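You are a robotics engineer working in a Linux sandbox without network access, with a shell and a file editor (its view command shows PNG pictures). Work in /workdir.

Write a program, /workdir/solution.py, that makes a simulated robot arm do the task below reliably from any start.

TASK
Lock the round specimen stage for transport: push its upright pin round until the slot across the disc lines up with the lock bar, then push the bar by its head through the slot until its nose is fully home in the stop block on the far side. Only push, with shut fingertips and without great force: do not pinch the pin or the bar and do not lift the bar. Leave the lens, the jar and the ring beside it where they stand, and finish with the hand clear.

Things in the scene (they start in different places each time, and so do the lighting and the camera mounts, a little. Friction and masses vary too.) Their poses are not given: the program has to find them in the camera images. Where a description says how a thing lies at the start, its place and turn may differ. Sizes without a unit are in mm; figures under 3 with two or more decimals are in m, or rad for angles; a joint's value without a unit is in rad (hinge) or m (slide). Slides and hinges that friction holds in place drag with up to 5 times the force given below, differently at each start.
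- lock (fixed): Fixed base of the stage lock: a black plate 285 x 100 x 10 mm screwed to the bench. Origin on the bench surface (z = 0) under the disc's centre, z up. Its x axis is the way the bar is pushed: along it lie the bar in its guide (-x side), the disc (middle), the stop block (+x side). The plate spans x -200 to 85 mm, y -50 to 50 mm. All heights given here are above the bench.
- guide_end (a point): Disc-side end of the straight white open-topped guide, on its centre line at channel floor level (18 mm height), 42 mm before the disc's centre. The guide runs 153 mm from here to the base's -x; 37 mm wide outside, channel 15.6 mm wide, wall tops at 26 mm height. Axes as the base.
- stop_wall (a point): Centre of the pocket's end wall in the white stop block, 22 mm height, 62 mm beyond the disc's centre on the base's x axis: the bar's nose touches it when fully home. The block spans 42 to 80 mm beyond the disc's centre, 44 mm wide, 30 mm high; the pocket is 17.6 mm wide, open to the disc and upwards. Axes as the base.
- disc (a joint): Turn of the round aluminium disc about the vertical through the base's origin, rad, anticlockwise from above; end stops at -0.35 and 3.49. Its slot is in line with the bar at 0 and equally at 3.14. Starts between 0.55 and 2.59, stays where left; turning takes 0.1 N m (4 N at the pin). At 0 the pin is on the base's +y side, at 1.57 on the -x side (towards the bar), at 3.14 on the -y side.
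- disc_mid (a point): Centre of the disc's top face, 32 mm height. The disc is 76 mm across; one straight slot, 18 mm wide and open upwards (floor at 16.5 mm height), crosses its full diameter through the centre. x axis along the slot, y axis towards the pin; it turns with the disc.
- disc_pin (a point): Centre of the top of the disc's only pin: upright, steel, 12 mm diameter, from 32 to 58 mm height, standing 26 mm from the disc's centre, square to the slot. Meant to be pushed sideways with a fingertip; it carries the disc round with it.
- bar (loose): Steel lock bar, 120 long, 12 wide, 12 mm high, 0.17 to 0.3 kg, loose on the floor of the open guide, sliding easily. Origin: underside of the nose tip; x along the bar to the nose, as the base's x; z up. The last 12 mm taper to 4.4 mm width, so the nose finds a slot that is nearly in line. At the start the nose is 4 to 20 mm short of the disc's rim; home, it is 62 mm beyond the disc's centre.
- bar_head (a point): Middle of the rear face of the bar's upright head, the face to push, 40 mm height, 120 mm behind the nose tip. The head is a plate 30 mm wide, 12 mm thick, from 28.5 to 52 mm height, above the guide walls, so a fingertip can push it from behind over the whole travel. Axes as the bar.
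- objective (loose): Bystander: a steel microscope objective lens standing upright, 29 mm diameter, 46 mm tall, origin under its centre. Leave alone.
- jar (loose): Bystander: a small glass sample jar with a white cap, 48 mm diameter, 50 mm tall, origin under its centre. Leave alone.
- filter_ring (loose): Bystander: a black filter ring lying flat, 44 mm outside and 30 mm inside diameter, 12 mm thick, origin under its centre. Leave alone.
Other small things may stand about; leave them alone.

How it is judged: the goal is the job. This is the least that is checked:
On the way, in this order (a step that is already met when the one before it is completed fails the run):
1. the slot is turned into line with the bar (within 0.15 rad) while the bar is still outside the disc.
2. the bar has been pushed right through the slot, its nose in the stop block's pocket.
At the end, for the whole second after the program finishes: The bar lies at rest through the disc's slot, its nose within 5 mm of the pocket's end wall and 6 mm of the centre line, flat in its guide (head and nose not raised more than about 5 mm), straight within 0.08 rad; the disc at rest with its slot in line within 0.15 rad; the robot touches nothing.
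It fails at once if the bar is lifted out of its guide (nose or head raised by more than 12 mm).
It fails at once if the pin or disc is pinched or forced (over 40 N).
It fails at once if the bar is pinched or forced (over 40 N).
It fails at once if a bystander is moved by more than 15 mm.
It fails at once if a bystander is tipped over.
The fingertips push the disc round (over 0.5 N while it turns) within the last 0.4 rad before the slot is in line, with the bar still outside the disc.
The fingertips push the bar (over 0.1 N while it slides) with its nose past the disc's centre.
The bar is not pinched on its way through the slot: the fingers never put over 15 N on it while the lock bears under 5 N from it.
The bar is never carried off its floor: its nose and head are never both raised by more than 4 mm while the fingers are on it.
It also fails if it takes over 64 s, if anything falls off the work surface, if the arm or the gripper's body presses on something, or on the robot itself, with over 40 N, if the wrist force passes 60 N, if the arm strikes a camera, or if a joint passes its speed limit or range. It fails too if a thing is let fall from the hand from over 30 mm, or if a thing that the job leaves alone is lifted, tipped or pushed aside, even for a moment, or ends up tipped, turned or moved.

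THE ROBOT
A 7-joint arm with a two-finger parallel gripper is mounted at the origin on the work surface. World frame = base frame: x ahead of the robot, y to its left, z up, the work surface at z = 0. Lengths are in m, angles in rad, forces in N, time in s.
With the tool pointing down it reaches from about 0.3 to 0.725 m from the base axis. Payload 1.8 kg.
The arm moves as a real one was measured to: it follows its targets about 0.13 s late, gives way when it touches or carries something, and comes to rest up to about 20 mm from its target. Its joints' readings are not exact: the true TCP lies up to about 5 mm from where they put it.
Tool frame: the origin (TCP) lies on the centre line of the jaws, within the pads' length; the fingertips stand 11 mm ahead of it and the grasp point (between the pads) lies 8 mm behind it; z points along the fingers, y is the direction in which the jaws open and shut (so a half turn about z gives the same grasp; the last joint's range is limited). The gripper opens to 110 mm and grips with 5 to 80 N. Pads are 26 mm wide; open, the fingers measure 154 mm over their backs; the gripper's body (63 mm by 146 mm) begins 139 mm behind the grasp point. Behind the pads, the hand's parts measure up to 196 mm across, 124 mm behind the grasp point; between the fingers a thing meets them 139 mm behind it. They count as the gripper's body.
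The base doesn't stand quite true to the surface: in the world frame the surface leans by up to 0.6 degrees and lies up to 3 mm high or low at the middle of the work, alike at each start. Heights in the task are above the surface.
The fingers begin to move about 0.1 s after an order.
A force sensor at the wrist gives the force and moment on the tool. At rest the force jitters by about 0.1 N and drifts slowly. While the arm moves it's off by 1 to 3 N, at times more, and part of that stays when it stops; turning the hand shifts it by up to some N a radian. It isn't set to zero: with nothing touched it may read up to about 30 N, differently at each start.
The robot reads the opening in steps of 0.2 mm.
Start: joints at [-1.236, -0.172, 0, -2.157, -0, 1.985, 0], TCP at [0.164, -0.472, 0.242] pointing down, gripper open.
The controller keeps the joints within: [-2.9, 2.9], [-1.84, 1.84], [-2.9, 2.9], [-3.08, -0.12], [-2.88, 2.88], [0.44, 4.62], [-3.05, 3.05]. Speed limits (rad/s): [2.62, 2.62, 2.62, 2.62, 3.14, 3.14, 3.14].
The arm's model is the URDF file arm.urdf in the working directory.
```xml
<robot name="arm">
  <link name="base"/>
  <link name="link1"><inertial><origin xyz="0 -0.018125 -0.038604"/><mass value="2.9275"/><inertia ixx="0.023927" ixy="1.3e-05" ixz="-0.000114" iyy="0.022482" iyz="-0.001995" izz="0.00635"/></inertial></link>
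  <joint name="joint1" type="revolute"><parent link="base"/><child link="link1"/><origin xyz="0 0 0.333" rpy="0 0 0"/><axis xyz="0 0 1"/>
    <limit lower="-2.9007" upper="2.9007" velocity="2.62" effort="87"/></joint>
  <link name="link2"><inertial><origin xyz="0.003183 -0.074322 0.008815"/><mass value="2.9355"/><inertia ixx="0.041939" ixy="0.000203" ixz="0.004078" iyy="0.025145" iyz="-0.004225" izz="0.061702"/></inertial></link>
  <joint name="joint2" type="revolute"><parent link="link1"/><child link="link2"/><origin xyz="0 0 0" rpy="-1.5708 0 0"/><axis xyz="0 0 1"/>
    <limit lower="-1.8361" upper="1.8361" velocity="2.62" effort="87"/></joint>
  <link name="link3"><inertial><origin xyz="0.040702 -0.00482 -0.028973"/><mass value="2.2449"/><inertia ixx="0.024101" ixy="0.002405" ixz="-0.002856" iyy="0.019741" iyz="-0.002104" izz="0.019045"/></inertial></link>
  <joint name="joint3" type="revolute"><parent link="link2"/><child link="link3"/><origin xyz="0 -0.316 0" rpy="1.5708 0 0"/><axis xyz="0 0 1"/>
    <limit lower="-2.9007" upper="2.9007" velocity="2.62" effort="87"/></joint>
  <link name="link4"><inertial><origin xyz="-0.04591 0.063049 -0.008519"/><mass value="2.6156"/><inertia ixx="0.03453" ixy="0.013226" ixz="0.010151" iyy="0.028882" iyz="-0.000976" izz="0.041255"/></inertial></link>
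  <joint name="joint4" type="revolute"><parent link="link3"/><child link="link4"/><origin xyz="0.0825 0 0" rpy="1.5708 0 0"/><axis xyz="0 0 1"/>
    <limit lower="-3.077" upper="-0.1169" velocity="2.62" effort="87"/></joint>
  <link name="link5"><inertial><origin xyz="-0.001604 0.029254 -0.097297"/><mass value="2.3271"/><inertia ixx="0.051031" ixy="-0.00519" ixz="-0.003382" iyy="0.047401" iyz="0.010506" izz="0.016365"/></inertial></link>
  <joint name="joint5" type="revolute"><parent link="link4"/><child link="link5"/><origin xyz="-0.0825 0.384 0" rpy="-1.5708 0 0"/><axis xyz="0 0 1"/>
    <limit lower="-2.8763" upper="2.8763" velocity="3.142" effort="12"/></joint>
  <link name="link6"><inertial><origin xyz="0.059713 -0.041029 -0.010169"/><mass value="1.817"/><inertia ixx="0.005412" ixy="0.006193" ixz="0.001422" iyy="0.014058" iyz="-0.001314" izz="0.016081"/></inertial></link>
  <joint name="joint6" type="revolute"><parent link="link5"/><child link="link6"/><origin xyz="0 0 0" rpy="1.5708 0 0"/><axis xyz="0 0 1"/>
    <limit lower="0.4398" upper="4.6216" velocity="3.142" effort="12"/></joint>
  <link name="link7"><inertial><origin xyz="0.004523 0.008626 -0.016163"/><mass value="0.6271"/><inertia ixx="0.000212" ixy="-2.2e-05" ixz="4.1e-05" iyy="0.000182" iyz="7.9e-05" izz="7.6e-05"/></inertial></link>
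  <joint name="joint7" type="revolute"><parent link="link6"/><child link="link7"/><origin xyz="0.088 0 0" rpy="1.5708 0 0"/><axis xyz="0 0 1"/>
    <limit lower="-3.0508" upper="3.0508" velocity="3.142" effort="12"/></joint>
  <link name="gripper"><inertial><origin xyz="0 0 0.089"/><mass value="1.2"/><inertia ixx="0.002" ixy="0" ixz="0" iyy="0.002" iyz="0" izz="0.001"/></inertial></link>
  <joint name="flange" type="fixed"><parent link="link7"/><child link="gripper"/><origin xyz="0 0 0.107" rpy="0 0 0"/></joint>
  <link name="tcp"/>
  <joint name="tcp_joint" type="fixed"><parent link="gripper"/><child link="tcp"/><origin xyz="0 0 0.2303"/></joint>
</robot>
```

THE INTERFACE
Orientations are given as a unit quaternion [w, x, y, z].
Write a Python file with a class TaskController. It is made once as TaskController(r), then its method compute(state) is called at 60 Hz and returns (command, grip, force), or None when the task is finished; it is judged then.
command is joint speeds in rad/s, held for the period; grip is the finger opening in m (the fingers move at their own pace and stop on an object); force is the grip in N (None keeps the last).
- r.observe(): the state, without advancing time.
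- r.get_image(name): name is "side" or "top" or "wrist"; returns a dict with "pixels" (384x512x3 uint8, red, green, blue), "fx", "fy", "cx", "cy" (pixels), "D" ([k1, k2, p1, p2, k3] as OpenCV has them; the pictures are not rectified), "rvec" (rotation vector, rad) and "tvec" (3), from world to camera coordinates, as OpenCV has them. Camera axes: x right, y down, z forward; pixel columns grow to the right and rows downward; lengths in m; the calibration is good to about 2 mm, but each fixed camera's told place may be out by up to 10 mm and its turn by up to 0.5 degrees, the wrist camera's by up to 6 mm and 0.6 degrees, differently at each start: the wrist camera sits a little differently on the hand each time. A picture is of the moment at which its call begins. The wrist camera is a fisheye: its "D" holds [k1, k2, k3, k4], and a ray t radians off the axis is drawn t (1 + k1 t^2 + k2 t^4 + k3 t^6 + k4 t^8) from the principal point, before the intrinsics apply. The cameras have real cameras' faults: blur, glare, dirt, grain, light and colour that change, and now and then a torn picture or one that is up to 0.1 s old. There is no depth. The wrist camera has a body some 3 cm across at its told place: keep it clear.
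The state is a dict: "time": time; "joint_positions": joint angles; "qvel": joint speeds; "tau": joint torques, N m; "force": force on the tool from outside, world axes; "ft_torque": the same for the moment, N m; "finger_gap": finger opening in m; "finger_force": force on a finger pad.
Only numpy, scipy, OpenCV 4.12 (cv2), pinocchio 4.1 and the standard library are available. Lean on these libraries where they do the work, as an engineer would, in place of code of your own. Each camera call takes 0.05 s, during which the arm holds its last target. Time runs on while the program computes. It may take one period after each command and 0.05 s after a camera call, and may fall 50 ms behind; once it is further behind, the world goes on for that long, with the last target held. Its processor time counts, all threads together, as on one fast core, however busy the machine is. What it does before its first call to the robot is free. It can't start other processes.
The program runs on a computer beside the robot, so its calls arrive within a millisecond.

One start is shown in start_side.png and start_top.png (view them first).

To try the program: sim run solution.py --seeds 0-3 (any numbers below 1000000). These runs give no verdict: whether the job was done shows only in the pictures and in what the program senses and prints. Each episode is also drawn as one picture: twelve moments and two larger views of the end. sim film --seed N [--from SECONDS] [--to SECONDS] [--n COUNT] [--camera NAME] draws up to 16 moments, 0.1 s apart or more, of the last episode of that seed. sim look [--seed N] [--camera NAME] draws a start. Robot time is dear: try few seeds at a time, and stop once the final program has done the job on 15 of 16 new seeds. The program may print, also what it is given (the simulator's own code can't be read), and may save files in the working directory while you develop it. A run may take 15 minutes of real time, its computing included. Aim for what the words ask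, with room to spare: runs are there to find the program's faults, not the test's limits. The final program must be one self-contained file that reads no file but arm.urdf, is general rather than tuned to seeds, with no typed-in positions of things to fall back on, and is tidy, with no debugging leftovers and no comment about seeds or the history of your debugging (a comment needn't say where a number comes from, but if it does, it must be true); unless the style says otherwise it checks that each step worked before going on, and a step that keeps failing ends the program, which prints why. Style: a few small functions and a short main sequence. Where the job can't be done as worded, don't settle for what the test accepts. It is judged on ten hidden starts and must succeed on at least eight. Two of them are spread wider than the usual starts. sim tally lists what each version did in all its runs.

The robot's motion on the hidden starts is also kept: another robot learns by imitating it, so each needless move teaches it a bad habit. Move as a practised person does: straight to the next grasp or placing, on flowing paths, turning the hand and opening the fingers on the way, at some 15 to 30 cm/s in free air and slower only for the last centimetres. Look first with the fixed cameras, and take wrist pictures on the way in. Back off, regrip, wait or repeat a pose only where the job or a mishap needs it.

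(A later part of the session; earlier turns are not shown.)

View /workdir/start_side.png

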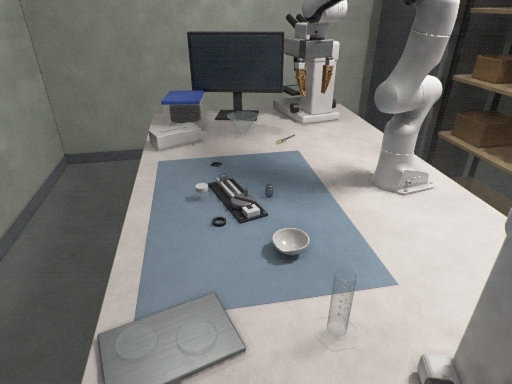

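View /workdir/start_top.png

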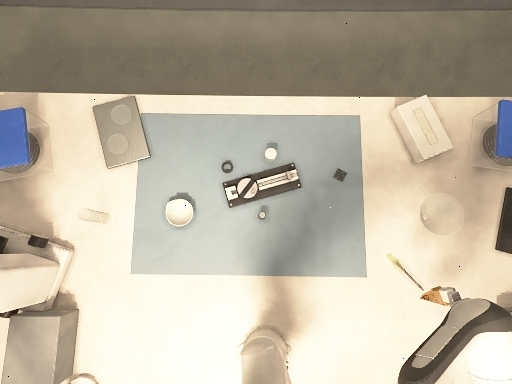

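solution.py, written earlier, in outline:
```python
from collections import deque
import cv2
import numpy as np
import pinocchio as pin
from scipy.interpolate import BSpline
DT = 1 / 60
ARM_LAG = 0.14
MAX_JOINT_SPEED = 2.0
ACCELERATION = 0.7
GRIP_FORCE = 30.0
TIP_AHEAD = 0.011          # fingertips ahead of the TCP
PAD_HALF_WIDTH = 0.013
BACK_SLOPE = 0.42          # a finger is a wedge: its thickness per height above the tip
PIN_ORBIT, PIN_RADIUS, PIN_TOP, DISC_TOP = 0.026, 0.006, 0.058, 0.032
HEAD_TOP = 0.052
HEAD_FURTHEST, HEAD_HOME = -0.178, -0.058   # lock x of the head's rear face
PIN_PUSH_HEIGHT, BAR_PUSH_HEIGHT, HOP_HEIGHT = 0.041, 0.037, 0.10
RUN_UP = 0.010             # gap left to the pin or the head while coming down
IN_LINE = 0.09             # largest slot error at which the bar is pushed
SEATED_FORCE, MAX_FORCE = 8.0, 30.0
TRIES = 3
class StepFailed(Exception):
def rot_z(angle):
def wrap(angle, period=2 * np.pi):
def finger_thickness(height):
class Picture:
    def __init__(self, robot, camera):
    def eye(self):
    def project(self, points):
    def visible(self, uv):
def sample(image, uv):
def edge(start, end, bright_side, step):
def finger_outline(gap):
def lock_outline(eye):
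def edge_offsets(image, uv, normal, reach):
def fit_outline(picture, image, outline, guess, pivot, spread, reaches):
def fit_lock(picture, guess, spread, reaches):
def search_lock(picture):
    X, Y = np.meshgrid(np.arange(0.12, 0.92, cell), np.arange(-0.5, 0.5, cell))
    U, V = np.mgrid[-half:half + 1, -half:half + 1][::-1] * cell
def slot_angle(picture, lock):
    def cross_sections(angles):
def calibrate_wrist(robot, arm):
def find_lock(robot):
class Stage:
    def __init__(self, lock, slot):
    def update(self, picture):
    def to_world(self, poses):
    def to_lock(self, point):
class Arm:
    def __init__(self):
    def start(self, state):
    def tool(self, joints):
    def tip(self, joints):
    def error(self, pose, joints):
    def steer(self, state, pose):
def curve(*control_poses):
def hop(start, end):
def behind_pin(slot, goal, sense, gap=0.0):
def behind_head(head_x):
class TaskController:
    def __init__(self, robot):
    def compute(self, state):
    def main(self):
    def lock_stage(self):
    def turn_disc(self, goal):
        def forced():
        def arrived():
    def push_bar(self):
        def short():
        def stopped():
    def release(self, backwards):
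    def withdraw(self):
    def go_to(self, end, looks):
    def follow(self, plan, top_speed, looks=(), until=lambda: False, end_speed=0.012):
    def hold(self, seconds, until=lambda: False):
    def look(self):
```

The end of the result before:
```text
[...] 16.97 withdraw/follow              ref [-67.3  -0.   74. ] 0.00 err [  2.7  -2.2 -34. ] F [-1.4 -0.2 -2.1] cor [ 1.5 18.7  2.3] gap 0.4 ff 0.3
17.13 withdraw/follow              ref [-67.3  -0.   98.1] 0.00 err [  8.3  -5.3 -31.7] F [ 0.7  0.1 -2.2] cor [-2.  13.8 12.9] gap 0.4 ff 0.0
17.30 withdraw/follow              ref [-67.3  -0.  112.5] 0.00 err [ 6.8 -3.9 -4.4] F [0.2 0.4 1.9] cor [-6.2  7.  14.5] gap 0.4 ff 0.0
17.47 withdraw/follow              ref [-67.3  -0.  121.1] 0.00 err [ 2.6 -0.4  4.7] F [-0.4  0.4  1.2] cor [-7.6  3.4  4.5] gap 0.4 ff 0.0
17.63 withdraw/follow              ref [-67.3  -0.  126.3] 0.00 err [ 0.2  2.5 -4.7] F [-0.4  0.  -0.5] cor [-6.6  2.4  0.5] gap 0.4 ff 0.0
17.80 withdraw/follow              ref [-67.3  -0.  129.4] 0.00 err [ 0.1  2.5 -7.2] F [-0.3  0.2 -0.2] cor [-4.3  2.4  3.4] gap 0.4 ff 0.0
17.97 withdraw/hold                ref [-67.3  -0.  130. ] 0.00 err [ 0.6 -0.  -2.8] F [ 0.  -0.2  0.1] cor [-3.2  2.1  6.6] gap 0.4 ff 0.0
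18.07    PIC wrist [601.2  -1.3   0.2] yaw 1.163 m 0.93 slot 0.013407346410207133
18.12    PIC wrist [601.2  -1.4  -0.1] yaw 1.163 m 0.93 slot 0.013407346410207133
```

```bash
cd /workdir; cat > id.py <<'E'
from solution import *
import pickle,glob
from scipy.optimize import least_squares
np.set_printoptions(precision=2,suppress=True,linewidth=200)
A=Arm()
# static give
for k in ('325_5224','720_5188'):
    L,S=pickle.load(open(f'data/run_{k}.pkl','rb'));q=S[1]['st']['joint_positions'].copy();f0=L[0]['st']['force'];X=[];Y=[]
    for l in L:
        q=q+l['cmd']*DT;qm=l['st']['joint_positions'];R=rot_z(l['yaw'])
        if l['st']['finger_force']>2 and abs(l['st']['qvel']).max()<.03:
            X.append((l['st']['force']-f0)@R);Y.append(np.r_[(A.tip(qm)-A.tip(q))@R,pin.log3(A.tool(qm).rotation@A.tool(q).rotation.T)@R]*1e3)
    X=np.array(X);Y=np.array(Y);print(k,len(X))
    for i in range(0,len(X),25): print(X[i],Y[i])
    print(np.linalg.lstsq(X,Y,rcond=None)[0])
# free dynamics
log=pickle.load(open('data/probe_551_99.pkl','rb'))[0]
t=np.array([l[0]['time'] for l in log]);pm=np.array([A.tip(l[0]['joint_positions']) for l in log]);pt=np.array([A.tip(l[1]) for l in log])
T=np.arange(0,t[-1],1/240)
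for ax in range(3):
    def sim(p):
        w,z,d,fr=p;u=np.interp(T-d,t+DT,pt[:,ax]);x=u[0];v=0;o=[]
        for ui in u:
            v+=(w*w*(ui-x-fr*np.tanh(v/.004))-2*z*w*v)/240;x+=v/240;o.append(x)
        return np.interp(t,T,o)-pm[:,ax]
    r=least_squares(sim,[10,.6,.02,.003],bounds=([2,.1,0,0],[30,3,.15,.01]),x_scale=[10,1,.05,.003]);print(ax,r.x*[1,1,1e3,1e3],r.fun.std()*1e3)
E
python3 id.py
```

View /workdir/pics/r_720_5188.png

```text
325_5224 219
[-4.17 -0.64  0.82] [-15.16   6.11   2.87   0.83  18.69 -16.16]
[-5.46 -0.37  1.5 ] [-24.95   6.33   4.04  -1.93  40.29  -7.81]
[-9.18  0.88  2.44] [-33.35   6.21   4.88  -5.75  56.64  -5.37]
[-11.04   1.26   2.61] [-41.25   6.06   5.47 -12.27  62.58  -8.9 ]
[-13.27   1.46   2.97] [-48.55   6.01   5.98 -14.71  69.41 -10.34]
[-5.82 -0.4   0.87] [-22.72   4.1    4.13  -0.55  31.17 -11.2 ]
[-7.8   0.08  1.4 ] [-32.18   3.85   5.39  -2.69  50.26  -4.56]
[-11.06   0.97   2.06] [-40.32   3.39   6.32  -6.88  60.42  -8.19]
[-13.43   1.45   2.86] [-48.08   2.91   7.08 -12.08  66.44 -10.06]
[[ 3.27  0.24 -0.66  0.1  -3.36  1.46]
 [ 3.16 -2.7  -1.29 -4.75 -4.88  5.29]
 [-3.21  4.16 -0.04 -1.45 11.74  0.86]]
720_5188 142
[-10.02  -1.58  13.33] [-19.65 -20.69  11.16 -22.01  34.58  -2.43]
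[ 9.76 -2.08  1.79] [ 31.39 -17.34   6.13 -47.57 -31.06   1.72]
[12.09 -3.83  2.1 ] [ 36.79 -21.89  11.99 -66.86 -44.66   0.01]
[12.12 -4.93  5.24] [ 37.23 -24.64  16.64 -77.46 -50.91  -0.75]
[-4.49  0.39  2.07] [-14.02   2.27   0.36  -1.73  -5.31   8.58]
[-9.23  0.12  1.56] [-23.44   2.34   0.25   3.29   8.87   5.32]
[[ 2.99 -0.98  0.21 -1.41 -0.8  -0.61]
 [ 0.71  0.49 -2.27 10.84 11.43 -2.66]
 [ 0.85 -2.25  0.4  -1.57  3.09 -1.18]]
0 [18.49  1.23  0.02  5.21] 2.621699909677453
1 [7.06 0.44 8.3  1.64] 1.8248105963662302
2 [7.57 0.53 0.   0.  ] 3.0784468757280234
```

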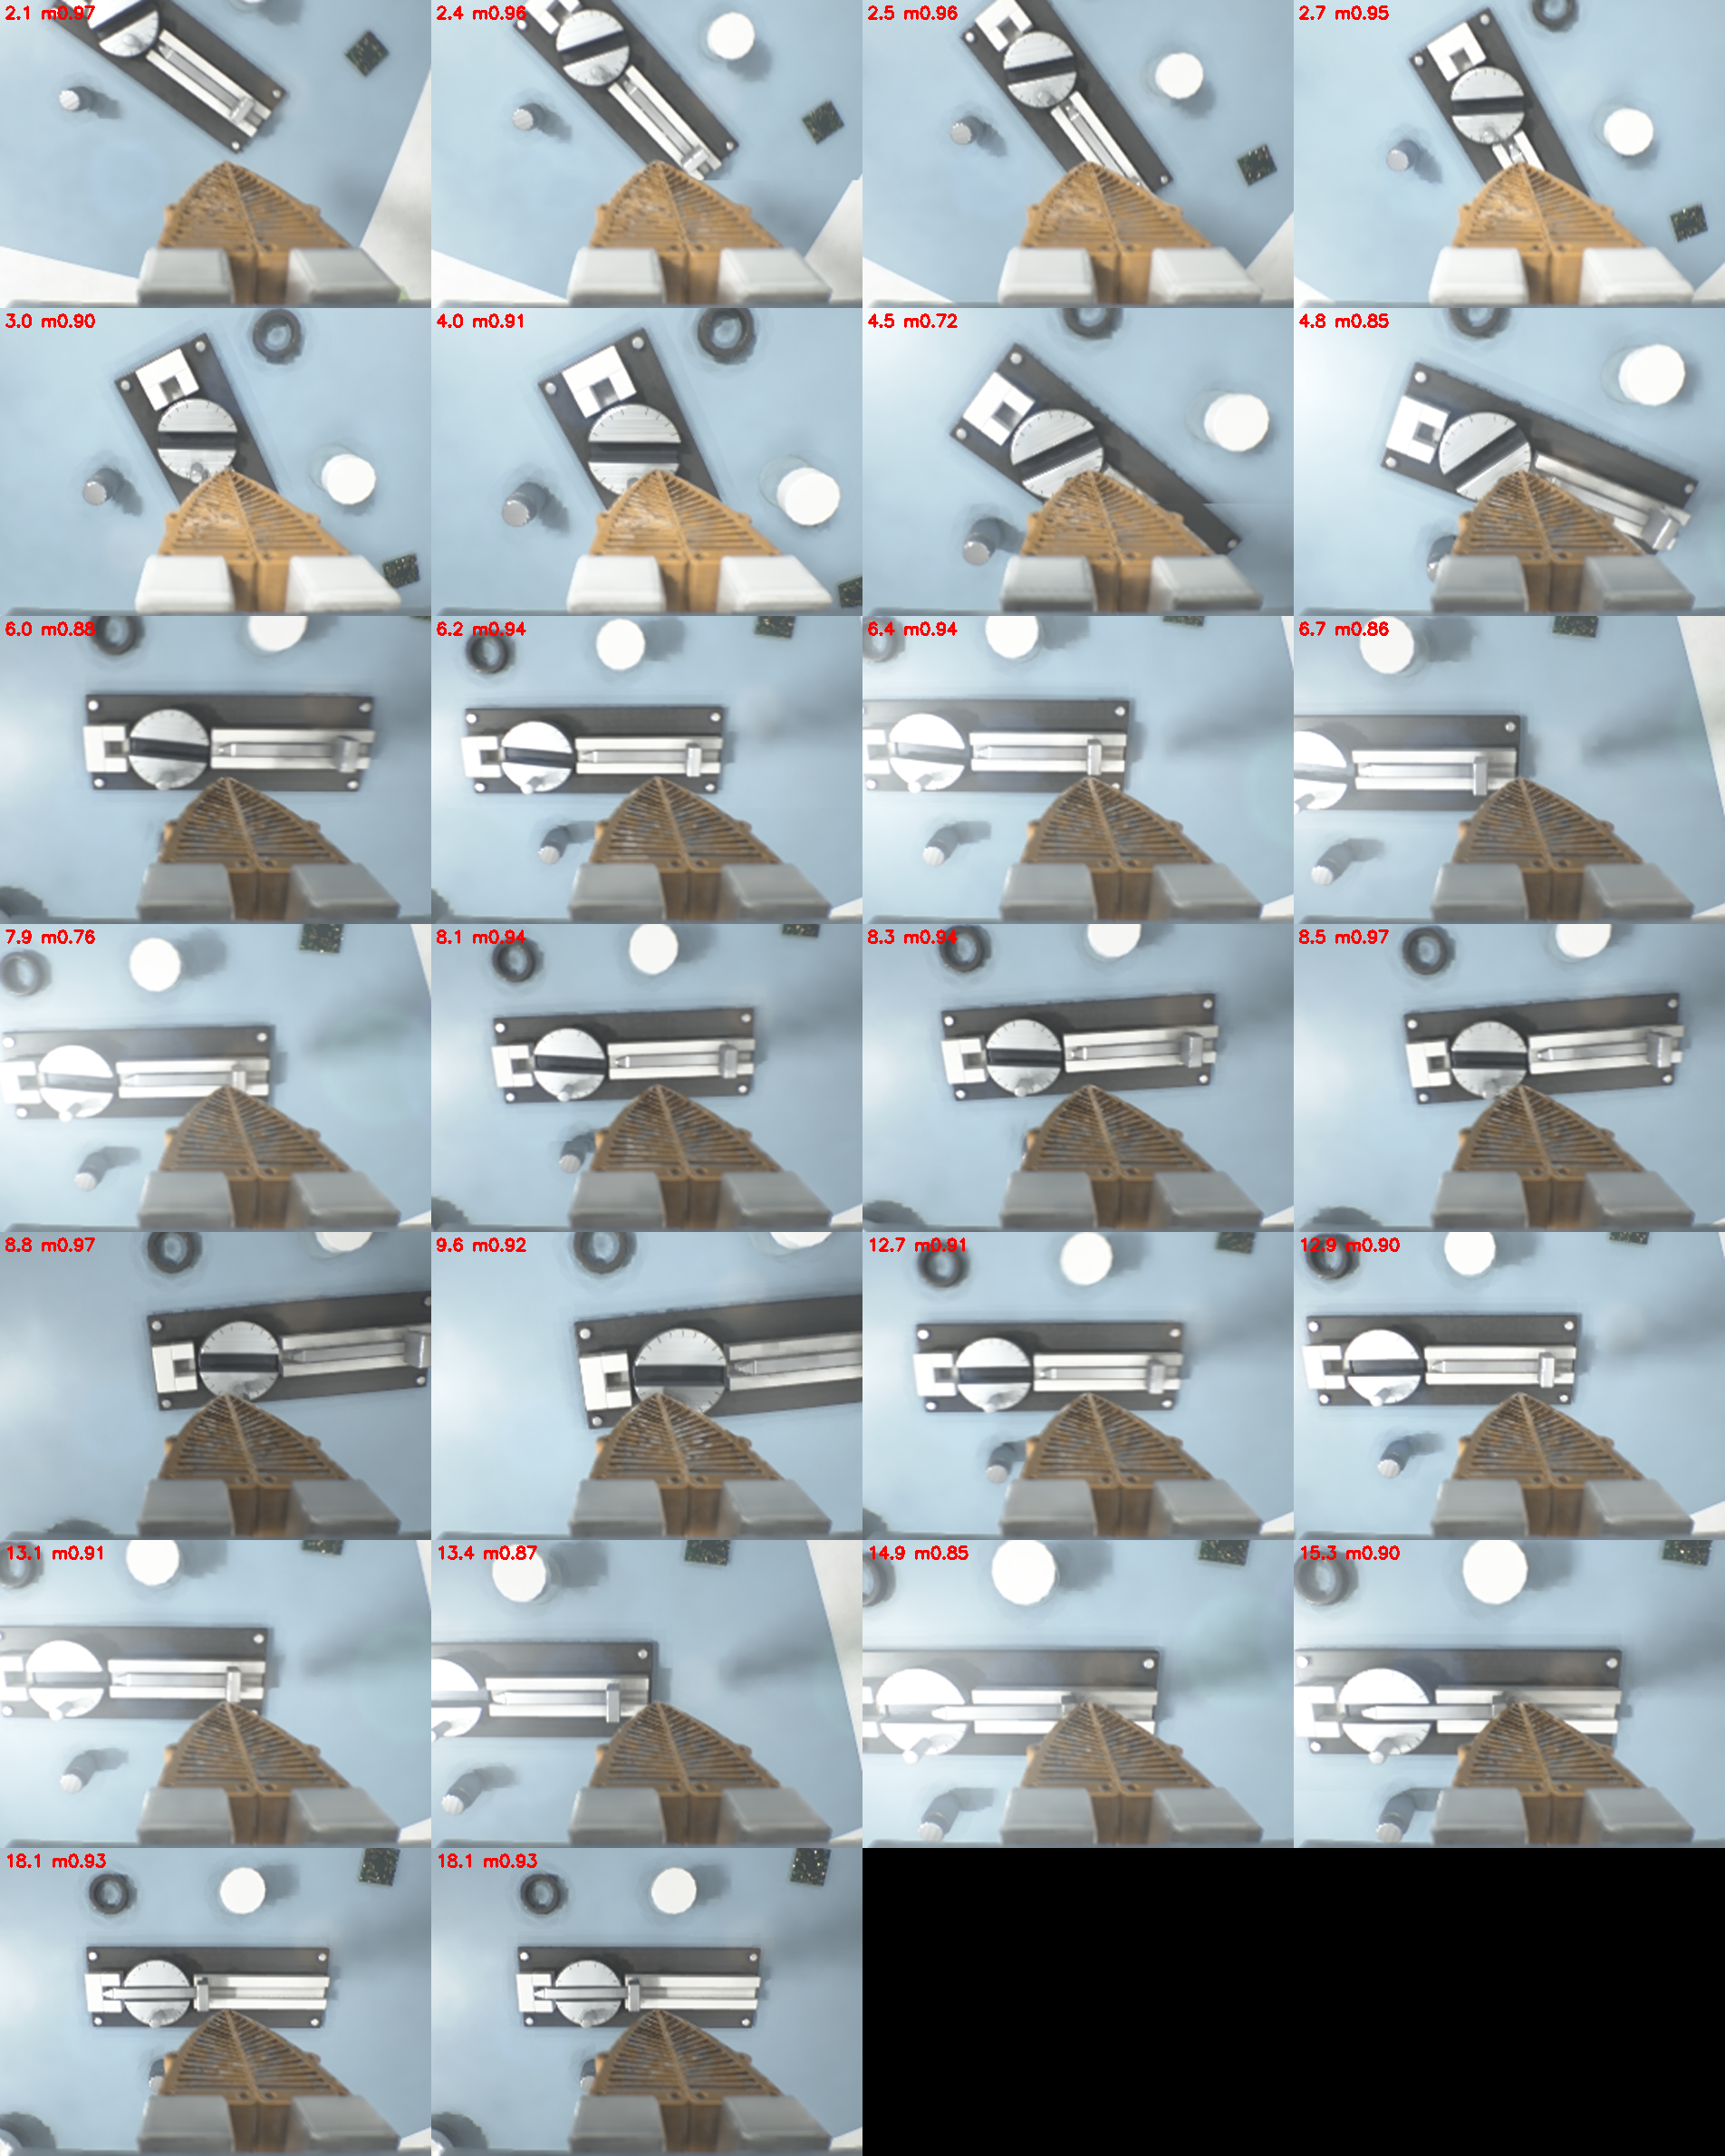

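```bash
cd /workdir; cat > id2.py <<'E'
from solution import *
import pickle,glob
from scipy.signal import savgol_filter as sg
np.set_printoptions(precision=2,suppress=True,linewidth=200)
A=Arm();M=A.model;D=M.createData();FL=M.getFrameId('gripper')
runs=[]
for k in ('325_5224','720_5188'):
    L,S=pickle.load(open(f'data/run_{k}.pkl','rb'));q=S[1]['st']['joint_positions']+np.cumsum([l['cmd'] for l in L],0)*DT
    runs.append(([l['st'] for l in L][1:],q[1:]))
for f in glob.glob('data/probe*'):
    log=pickle.load(open(f,'rb'))[0];runs.append(([l[0] for l in log][1:],np.array([l[1] for l in log])[1:]))
for delay in (0,.0167,.033,.05):
  X=[];Y=[];X2=[];Y2=[]
  for sts,qt in runs:
    t=np.array([s['time'] for s in sts]);tt=np.c_[t,t+DT].ravel()+np.tile([1e-5,0],len(t));qq=np.stack([np.vstack([qt[:1],qt[:-1]]),qt],1).reshape(-1,7)
    qd=np.array([s['qvel'] for s in sts]);acc=sg(qd,9,2,deriv=1,delta=DT,axis=0);f0=sts[0]['force']
    for i,s in enumerate(sts):
        q=s['joint_positions'];e=np.array([np.interp(t[i]-delay,tt,qq[:,j]) for j in range(7)])-q;v=qd[i]
        J=pin.computeFrameJacobian(M,D,q,FL,pin.LOCAL_WORLD_ALIGNED);Jl,Jr=J[:3],J[3:]
        X.append(np.c_[np.diag(e),np.diag(-v),Jl.T@Jl@e,Jr.T@Jr@e,-Jl.T@Jl@v,-Jr.T@Jr@v,np.eye(7)]);Y.append(s['tau']-pin.computeGeneralizedGravity(M,D,q))
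        if s['finger_force']==0 and np.ptp(t[max(i-4,0):i+5])<.14:
            X2.append(np.c_[np.diag(acc[i]),np.diag(np.tanh(v/.015)),np.diag(v),np.eye(7)]);Y2.append(s['tau']-pin.rnea(M,D,q,v,acc[i]))
  X=np.vstack(X);Y=np.hstack(Y);p=np.linalg.lstsq(X,Y,rcond=None)[0];print(delay,p[:7],p[7:14],p[14:18],p[18:],(X@p-Y).reshape(-1,7).std(0))
X=np.vstack(X2);Y=np.hstack(Y2);p=np.linalg.lstsq(X,Y,rcond=None)[0];print(p.reshape(4,7),(X@p-Y).reshape(-1,7).std(0))
E
python3 id2.py
```

```text
0 [43.83 25.9  53.19 22.18 34.23 23.06  7.35] [7.19 5.26 9.08 5.27 3.46 2.36 0.83] [372.27  16.6   39.61   2.58] [ 0.09 -0.36  0.06 -0.02 -0.01 -0.03 -0.07] [0.43 0.34 0.39 0.24 0.08 0.06 0.1 ]
0.0167 [41.91 28.27 51.2  24.03 34.88 24.35  9.46] [5.86 5.7  7.   5.47 3.1  2.28 0.99] [392.51  15.46  37.58   2.15] [ 0.05 -0.33  0.04 -0.01 -0.   -0.03 -0.07] [0.2  0.16 0.19 0.12 0.04 0.03 0.03]
0.033 [39.46 30.43 48.99 25.21 35.63 25.81 10.54] [4.56 5.98 4.99 5.41 2.68 2.19 0.95] [407.76  13.93  34.63   1.71] [ 0.03 -0.32  0.03  0.    0.   -0.02 -0.07] [0.21 0.15 0.18 0.11 0.04 0.03 0.05]
0.05 [36.5  32.22 46.8  25.75 36.32 27.18 10.57] [3.28 6.06 3.05 5.09 2.16 2.01 0.76] [417.46  12.41  30.48   1.33] [ 0.03 -0.31  0.03  0.01  0.01 -0.02 -0.07] [0.43 0.35 0.37 0.23 0.08 0.06 0.1 ]
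[[-0.04  0.4   0.13  0.18  0.07  0.07  0.03]
 [ 1.06  1.41  0.82  0.89  1.14  0.45  0.4 ]
 [-1.18 -0.07 -2.85 -0.31 -0.64 -0.02 -0.07]
 [ 0.13 -1.33  0.07  0.34  0.04  0.1   0.03]] [0.38 0.71 0.37 0.48 0.5  0.28 0.16]
```

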